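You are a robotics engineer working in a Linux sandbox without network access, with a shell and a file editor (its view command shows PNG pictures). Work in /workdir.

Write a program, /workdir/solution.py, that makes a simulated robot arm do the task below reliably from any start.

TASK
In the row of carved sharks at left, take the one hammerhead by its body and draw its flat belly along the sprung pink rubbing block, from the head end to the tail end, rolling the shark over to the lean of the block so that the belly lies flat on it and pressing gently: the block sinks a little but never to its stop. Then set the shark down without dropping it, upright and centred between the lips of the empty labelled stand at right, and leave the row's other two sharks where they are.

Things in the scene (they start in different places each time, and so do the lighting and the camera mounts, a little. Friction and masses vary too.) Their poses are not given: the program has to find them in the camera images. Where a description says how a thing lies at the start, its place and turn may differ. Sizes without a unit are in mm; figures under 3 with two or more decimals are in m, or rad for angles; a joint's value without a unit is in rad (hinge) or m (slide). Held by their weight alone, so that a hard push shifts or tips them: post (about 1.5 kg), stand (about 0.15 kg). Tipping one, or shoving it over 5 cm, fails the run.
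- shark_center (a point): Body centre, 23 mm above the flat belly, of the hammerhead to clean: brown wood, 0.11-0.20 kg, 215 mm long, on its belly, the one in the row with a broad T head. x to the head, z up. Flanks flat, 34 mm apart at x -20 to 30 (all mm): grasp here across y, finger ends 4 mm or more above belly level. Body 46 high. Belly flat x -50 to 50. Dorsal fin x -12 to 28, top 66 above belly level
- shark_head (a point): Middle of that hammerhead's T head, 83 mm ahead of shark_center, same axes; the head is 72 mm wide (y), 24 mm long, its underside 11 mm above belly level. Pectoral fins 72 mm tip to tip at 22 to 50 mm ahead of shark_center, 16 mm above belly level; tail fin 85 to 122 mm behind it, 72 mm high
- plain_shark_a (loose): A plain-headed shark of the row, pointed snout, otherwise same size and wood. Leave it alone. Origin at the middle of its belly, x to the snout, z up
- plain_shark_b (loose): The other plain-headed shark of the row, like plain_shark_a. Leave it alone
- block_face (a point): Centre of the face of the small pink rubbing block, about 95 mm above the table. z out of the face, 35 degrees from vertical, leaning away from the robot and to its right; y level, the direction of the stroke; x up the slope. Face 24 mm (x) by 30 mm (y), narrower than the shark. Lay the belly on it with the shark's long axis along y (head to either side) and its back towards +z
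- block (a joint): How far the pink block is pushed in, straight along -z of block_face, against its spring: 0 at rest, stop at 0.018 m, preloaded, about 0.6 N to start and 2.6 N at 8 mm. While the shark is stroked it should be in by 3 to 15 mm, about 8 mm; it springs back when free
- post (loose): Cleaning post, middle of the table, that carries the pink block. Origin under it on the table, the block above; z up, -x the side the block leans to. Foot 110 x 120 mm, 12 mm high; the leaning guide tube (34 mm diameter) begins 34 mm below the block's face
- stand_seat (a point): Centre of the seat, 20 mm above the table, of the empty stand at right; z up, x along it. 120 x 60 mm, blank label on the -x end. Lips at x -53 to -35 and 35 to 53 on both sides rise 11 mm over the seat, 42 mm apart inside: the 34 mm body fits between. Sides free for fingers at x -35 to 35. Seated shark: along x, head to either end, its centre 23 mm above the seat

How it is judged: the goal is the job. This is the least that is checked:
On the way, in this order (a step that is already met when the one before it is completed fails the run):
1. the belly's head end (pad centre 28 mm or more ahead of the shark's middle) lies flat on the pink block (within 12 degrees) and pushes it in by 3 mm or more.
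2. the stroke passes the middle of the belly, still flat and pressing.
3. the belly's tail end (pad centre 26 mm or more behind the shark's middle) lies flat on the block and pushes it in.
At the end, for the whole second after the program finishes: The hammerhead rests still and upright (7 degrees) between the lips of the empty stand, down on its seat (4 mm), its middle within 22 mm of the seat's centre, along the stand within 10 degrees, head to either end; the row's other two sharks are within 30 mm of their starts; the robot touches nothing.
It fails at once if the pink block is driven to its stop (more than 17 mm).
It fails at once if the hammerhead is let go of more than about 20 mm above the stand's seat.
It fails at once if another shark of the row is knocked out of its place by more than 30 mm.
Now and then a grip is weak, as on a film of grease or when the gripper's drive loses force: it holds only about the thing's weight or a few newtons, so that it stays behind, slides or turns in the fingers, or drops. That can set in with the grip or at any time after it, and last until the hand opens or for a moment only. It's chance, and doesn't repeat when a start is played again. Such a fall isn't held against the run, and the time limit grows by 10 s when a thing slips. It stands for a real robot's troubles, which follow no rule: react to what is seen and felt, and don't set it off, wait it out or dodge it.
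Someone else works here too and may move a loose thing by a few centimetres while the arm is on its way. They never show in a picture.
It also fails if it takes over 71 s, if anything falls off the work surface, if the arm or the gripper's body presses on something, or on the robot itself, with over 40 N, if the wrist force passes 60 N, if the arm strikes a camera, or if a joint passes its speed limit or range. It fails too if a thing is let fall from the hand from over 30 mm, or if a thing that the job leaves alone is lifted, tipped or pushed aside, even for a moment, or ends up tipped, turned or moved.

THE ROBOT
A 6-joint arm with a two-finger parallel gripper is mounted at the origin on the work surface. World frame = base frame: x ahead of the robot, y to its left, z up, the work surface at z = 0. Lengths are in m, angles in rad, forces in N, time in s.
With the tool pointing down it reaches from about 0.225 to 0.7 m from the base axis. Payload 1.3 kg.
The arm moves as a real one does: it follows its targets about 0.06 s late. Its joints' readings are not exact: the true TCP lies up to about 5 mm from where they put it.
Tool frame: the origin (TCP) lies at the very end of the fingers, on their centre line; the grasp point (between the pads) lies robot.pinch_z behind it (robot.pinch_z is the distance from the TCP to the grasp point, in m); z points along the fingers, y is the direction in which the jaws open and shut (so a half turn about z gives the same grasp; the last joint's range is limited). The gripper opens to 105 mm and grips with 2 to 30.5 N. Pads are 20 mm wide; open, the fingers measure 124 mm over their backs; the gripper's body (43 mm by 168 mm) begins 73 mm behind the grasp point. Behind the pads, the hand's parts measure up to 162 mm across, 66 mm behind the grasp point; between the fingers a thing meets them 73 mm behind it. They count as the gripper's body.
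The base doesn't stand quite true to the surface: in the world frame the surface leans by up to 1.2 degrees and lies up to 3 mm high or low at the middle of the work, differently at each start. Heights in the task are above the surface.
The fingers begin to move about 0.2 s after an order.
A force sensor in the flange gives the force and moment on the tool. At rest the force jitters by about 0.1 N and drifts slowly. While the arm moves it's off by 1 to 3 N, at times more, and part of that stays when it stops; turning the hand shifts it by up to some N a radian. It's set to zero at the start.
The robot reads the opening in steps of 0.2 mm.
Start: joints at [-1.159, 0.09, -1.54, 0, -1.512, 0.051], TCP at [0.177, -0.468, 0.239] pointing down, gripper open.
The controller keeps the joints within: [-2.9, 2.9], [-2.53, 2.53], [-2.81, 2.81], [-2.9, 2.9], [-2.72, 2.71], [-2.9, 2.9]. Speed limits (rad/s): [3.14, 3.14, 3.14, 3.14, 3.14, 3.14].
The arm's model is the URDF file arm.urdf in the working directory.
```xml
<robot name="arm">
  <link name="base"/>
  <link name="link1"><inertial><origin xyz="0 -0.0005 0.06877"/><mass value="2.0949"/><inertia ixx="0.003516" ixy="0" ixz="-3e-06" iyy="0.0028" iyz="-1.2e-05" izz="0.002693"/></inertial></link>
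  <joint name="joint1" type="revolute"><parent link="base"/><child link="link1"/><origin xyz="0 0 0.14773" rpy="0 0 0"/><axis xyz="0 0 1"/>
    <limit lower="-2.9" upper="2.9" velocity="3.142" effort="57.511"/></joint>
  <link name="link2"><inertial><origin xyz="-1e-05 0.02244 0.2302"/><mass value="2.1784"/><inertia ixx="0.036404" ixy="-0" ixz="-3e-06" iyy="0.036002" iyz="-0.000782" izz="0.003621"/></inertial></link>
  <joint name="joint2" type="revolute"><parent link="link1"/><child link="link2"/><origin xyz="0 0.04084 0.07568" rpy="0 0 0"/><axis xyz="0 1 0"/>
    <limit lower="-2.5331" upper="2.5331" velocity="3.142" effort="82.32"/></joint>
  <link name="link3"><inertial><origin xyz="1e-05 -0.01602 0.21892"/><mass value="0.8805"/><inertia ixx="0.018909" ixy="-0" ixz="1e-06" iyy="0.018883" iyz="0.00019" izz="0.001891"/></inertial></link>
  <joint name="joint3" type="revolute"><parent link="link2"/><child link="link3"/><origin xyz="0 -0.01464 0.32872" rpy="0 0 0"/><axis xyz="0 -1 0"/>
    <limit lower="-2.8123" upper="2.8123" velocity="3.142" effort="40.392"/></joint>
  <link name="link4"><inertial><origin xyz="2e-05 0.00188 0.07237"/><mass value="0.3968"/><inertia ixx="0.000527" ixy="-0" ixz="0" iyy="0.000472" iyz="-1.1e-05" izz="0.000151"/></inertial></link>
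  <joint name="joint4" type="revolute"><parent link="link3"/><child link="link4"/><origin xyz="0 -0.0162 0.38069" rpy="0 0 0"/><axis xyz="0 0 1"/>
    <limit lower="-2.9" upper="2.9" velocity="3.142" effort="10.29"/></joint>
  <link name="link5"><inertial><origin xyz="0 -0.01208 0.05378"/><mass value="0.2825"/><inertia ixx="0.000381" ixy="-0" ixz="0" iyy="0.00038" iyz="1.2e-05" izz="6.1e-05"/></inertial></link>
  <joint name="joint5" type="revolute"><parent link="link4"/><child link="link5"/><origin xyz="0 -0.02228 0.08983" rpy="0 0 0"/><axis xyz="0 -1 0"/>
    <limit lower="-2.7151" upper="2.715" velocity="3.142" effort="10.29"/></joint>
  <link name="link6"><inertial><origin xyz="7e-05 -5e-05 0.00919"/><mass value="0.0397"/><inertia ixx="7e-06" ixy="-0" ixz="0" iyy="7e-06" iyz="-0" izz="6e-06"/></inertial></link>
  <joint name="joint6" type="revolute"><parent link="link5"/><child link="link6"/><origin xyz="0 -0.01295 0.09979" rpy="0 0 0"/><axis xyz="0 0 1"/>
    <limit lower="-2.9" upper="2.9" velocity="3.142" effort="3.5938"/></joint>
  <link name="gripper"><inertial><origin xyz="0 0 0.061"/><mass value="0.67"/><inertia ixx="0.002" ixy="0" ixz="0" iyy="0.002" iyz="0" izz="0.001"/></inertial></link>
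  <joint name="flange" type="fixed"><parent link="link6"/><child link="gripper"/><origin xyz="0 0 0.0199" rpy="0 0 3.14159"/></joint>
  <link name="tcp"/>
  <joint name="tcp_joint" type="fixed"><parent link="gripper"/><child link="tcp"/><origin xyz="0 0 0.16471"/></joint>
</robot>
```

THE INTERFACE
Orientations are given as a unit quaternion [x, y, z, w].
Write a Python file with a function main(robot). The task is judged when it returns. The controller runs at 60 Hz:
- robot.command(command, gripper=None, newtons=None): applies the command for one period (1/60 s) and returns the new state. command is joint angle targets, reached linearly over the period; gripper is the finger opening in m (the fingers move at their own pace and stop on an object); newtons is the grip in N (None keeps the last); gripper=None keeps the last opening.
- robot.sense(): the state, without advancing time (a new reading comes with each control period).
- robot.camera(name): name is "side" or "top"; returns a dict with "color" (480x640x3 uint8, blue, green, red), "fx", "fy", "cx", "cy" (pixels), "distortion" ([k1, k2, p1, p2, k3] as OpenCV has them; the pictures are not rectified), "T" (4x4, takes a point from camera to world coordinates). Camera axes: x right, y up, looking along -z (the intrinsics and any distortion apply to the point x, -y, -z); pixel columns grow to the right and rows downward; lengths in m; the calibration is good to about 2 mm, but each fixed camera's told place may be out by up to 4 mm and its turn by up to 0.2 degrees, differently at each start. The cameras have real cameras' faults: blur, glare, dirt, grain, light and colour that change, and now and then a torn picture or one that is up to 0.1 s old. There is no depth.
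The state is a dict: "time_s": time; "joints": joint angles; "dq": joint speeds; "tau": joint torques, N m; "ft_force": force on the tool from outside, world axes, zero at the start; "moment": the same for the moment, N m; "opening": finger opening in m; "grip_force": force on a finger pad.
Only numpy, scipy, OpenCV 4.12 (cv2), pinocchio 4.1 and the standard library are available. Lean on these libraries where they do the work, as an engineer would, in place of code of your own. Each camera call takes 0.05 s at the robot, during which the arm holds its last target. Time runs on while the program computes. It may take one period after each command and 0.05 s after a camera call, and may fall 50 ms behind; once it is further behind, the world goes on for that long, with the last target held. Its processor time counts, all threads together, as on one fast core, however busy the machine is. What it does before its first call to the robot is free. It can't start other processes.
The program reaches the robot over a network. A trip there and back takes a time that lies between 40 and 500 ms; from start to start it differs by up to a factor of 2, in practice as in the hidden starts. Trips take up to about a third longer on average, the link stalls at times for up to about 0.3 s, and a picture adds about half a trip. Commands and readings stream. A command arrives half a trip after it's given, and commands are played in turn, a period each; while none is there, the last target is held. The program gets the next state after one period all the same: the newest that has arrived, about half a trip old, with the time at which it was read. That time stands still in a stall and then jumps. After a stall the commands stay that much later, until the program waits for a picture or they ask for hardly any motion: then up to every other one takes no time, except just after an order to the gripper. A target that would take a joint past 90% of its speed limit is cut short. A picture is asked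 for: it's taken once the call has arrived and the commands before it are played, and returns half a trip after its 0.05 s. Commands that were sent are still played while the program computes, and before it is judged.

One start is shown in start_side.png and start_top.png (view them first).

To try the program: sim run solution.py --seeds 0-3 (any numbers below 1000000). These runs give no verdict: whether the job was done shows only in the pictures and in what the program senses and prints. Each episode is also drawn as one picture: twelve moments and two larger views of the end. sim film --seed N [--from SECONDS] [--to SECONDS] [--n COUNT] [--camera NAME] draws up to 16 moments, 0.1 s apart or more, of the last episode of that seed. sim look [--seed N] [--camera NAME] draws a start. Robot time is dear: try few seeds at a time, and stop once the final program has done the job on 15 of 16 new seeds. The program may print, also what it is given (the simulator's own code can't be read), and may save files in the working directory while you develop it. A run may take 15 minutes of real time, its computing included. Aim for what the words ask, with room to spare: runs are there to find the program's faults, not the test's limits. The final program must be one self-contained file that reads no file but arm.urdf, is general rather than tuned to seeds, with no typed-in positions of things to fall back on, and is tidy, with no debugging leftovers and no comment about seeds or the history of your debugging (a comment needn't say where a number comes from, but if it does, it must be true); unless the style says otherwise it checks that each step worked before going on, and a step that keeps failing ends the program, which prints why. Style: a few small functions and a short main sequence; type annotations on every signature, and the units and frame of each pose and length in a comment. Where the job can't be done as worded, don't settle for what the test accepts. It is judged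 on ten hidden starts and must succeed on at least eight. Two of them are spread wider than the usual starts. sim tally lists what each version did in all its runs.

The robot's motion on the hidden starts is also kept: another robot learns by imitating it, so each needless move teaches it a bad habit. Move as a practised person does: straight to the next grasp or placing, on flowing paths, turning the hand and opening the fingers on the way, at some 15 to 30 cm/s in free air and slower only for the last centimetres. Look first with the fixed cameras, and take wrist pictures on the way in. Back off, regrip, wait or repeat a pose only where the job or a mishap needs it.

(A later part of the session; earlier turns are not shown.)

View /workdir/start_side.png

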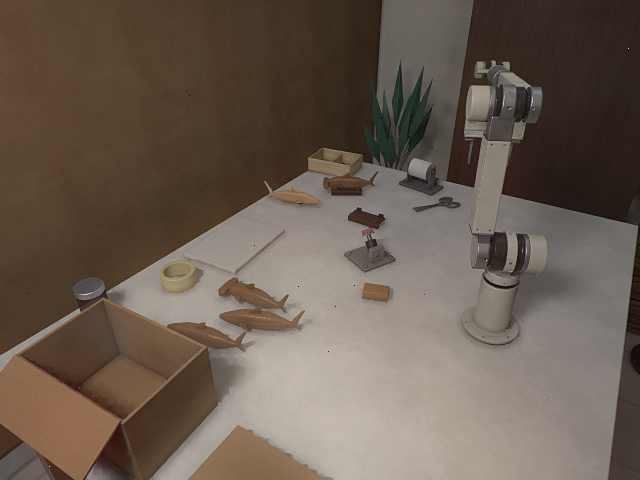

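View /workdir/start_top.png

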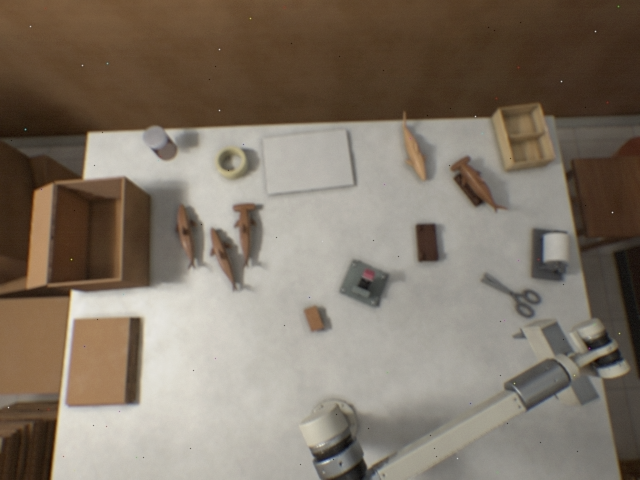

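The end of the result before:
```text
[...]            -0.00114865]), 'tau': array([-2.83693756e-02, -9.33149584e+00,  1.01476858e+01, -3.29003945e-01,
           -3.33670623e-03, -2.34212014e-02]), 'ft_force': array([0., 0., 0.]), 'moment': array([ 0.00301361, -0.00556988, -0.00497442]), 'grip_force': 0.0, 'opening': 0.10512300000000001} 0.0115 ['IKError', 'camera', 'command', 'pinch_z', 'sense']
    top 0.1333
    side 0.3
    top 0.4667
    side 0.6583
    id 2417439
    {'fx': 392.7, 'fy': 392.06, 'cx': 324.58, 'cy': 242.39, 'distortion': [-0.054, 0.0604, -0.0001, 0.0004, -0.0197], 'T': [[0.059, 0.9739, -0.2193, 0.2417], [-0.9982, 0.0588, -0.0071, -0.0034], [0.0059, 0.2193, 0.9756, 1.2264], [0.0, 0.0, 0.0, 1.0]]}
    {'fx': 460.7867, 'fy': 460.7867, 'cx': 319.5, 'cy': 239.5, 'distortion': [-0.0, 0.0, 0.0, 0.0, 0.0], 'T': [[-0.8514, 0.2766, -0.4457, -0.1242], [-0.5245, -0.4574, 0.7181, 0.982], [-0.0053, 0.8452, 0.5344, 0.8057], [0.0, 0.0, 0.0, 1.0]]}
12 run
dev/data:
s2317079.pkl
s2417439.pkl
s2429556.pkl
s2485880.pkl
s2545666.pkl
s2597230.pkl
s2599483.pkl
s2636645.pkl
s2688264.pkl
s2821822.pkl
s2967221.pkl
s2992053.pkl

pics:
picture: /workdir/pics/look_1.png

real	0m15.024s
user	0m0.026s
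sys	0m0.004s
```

```bash
cd /workdir/dev; i=0; for id in 2597230 2636645 2485880 2429556 2599483 2545666 2992053 2317079 2821822 2688264 2967221 2417439; do mv data/s$id.pkl data/seed$i.pkl; i=$((i+1)); done
cat > mont.py <<'E'
import pickle,cv2,numpy as np
for j,(n,(x0,y0,x1,y1)) in enumerate(dict(top=(120,110,560,370),side=(100,140,470,400)).items()):
    ims=[cv2.resize(pickle.load(open(f'data/seed{i}.pkl','rb'))[j][1]['color'][y0:y1,x0:x1],None,fx=1.5,fy=1.5) for i in range(12)]
    cv2.imwrite(f'/tmp/{n}.png',np.vstack([np.hstack(ims[k:k+3]) for k in range(0,12,3)]))
E
python3 mont.py; ls ../pics
```

View /tmp/top.png

View /tmp/side.png

View /workdir/pics/look_1.png

```text
look_1.png
```

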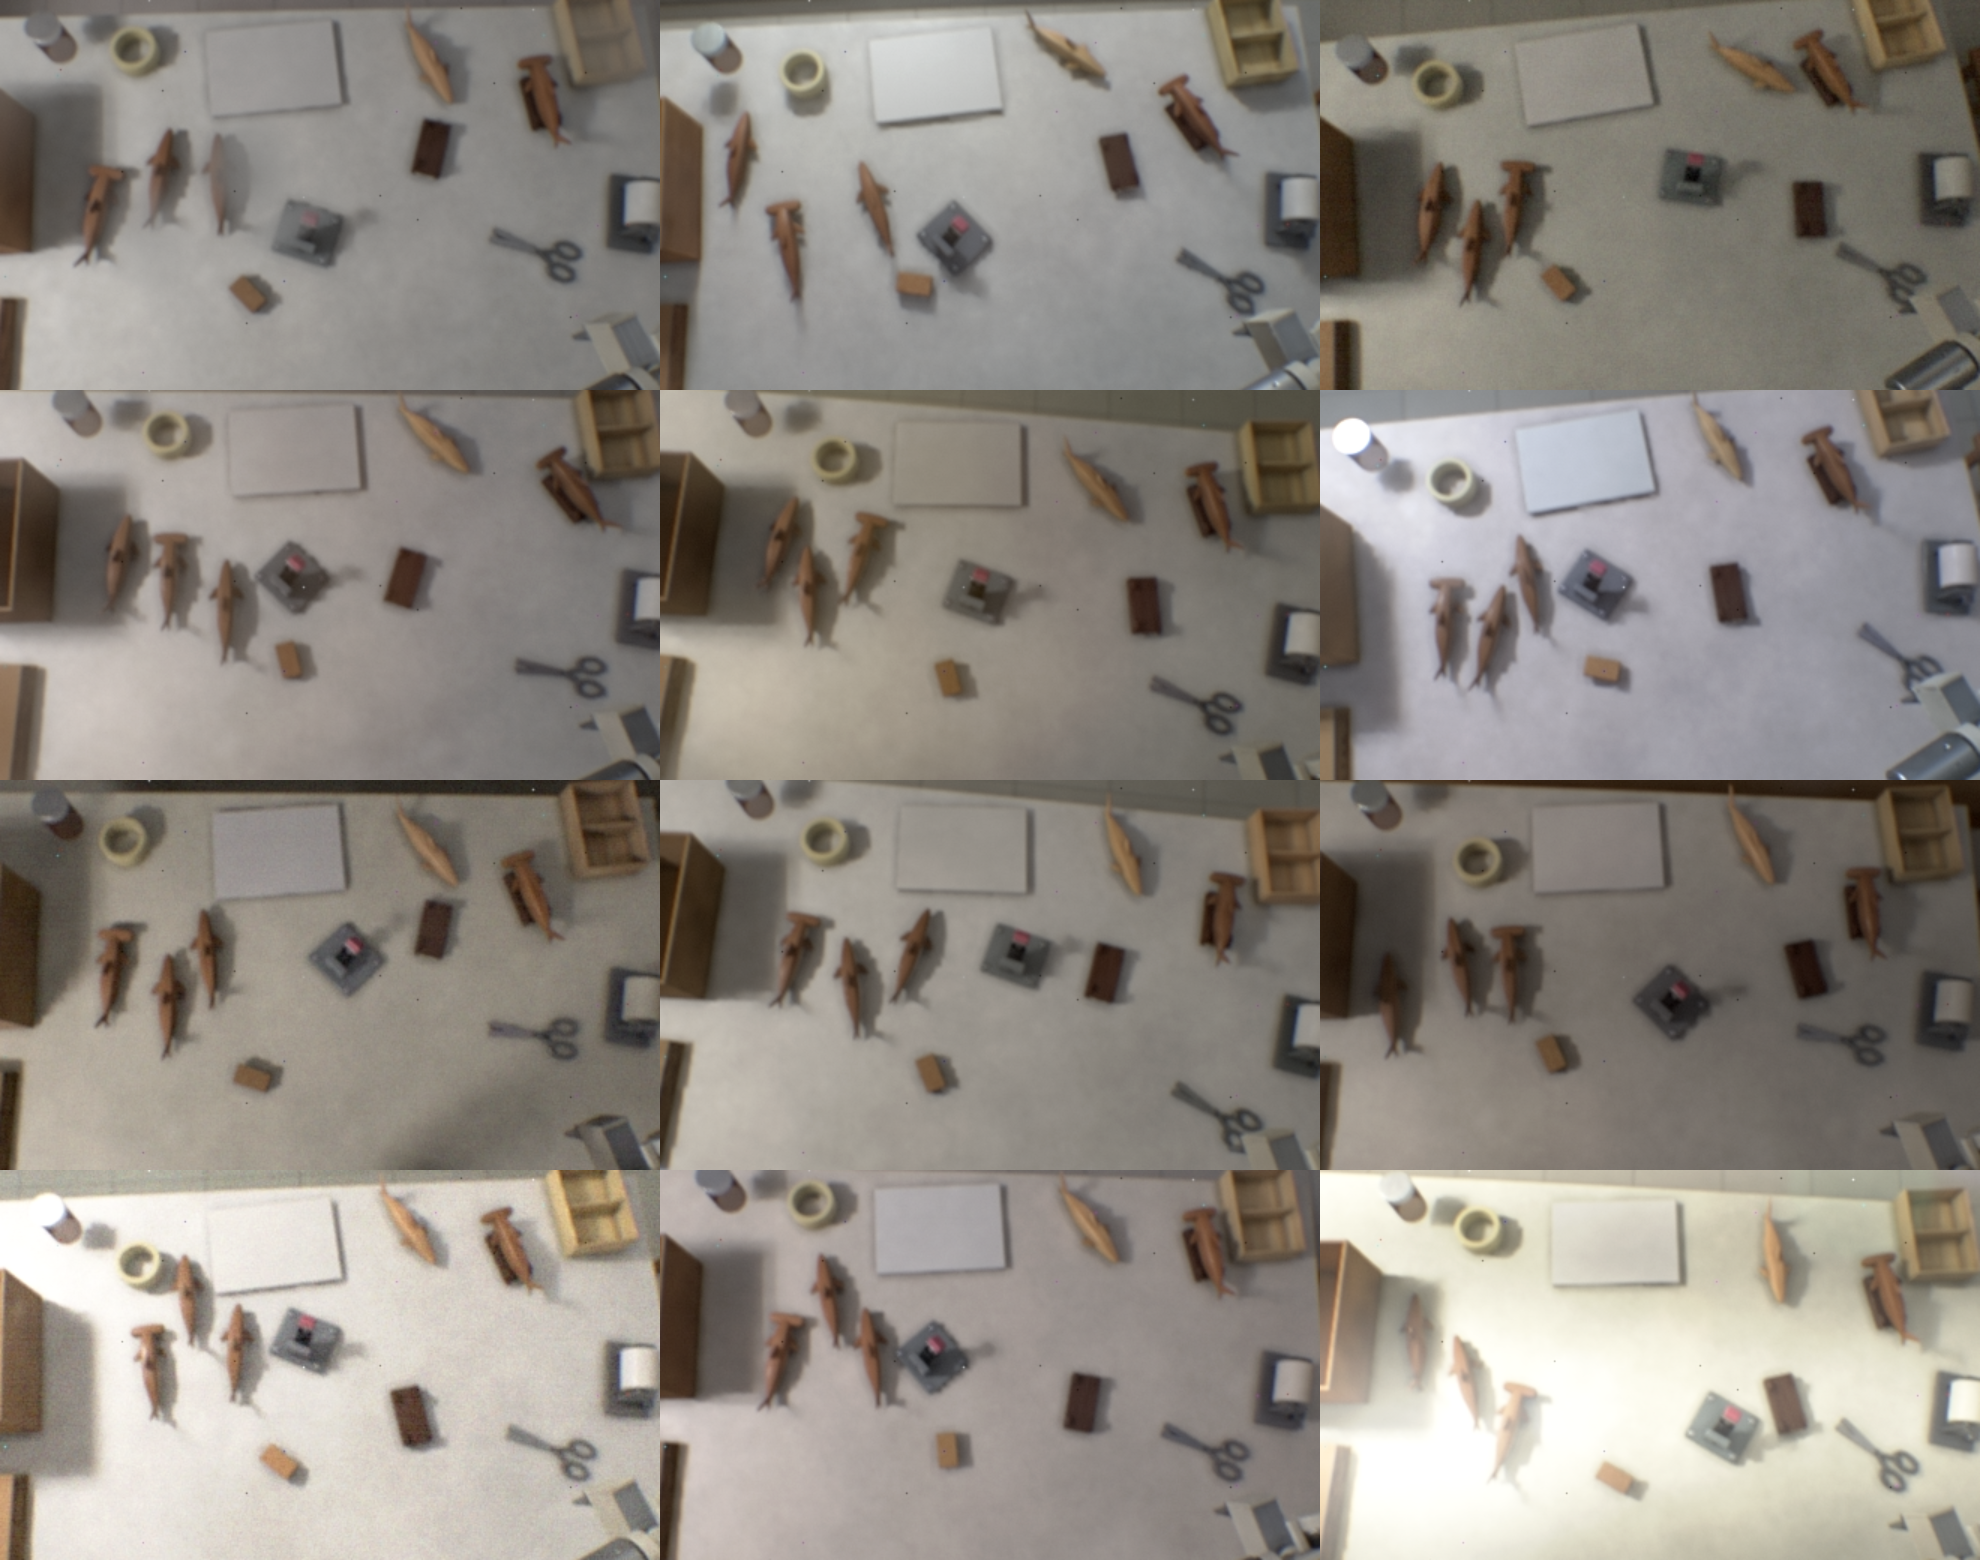

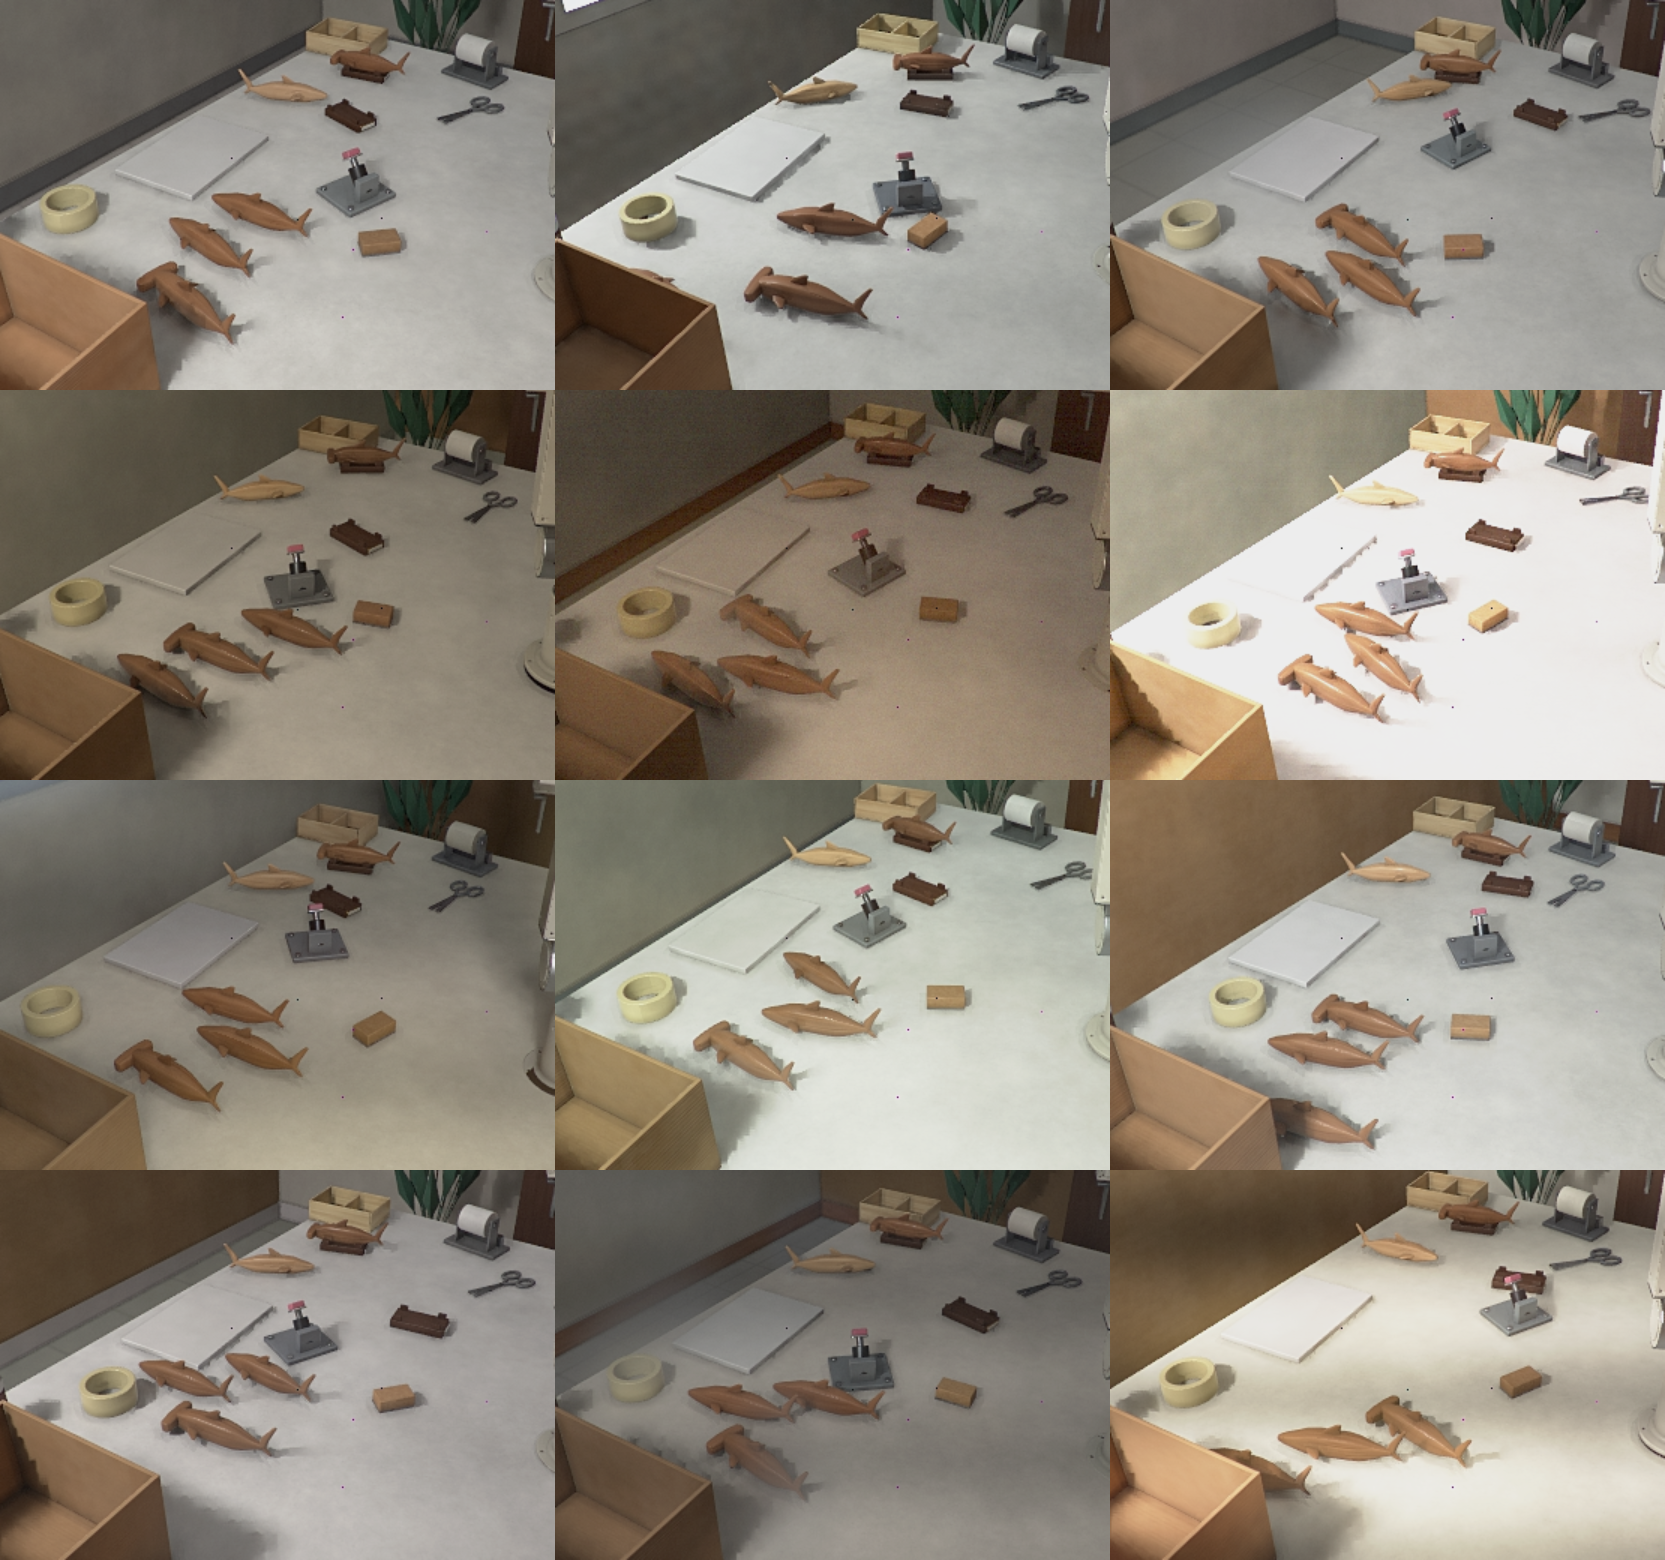

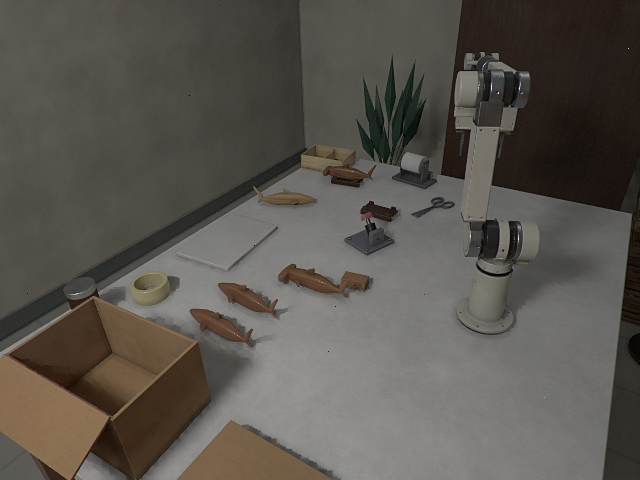

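```bash
cd /workdir/dev; cat > z.py <<'E'
import pickle,cv2,numpy as np
def crop(i,j,cx,cy,w,h,s):
    d=pickle.load(open(f'data/seed{i}.pkl','rb'))
    im=(d[j][1]['color']/2+d[j+2][1]['color']/2).astype(np.uint8)
    return cv2.resize(im[cy-h:cy+h,cx-w:cx+w],None,fx=s,fy=s,interpolation=cv2.INTER_CUBIC)
a=np.hstack([crop(1,1,268,336,50,30,9),crop(7,1,277,300,50,30,9)])
b=np.hstack([crop(1,1,335,262,30,30,10),crop(7,1,310,232,30,30,10),crop(5,1,356,236,30,30,10)])
c=np.hstack([crop(5,0,305,240,30,30,10),crop(7,0,358,226,30,30,10),crop(5,0,392,245,30,30,10)])
cv2.imwrite('/tmp/z.png',np.vstack([a,b,c]))
E
python3 z.py
```

View /tmp/z.png

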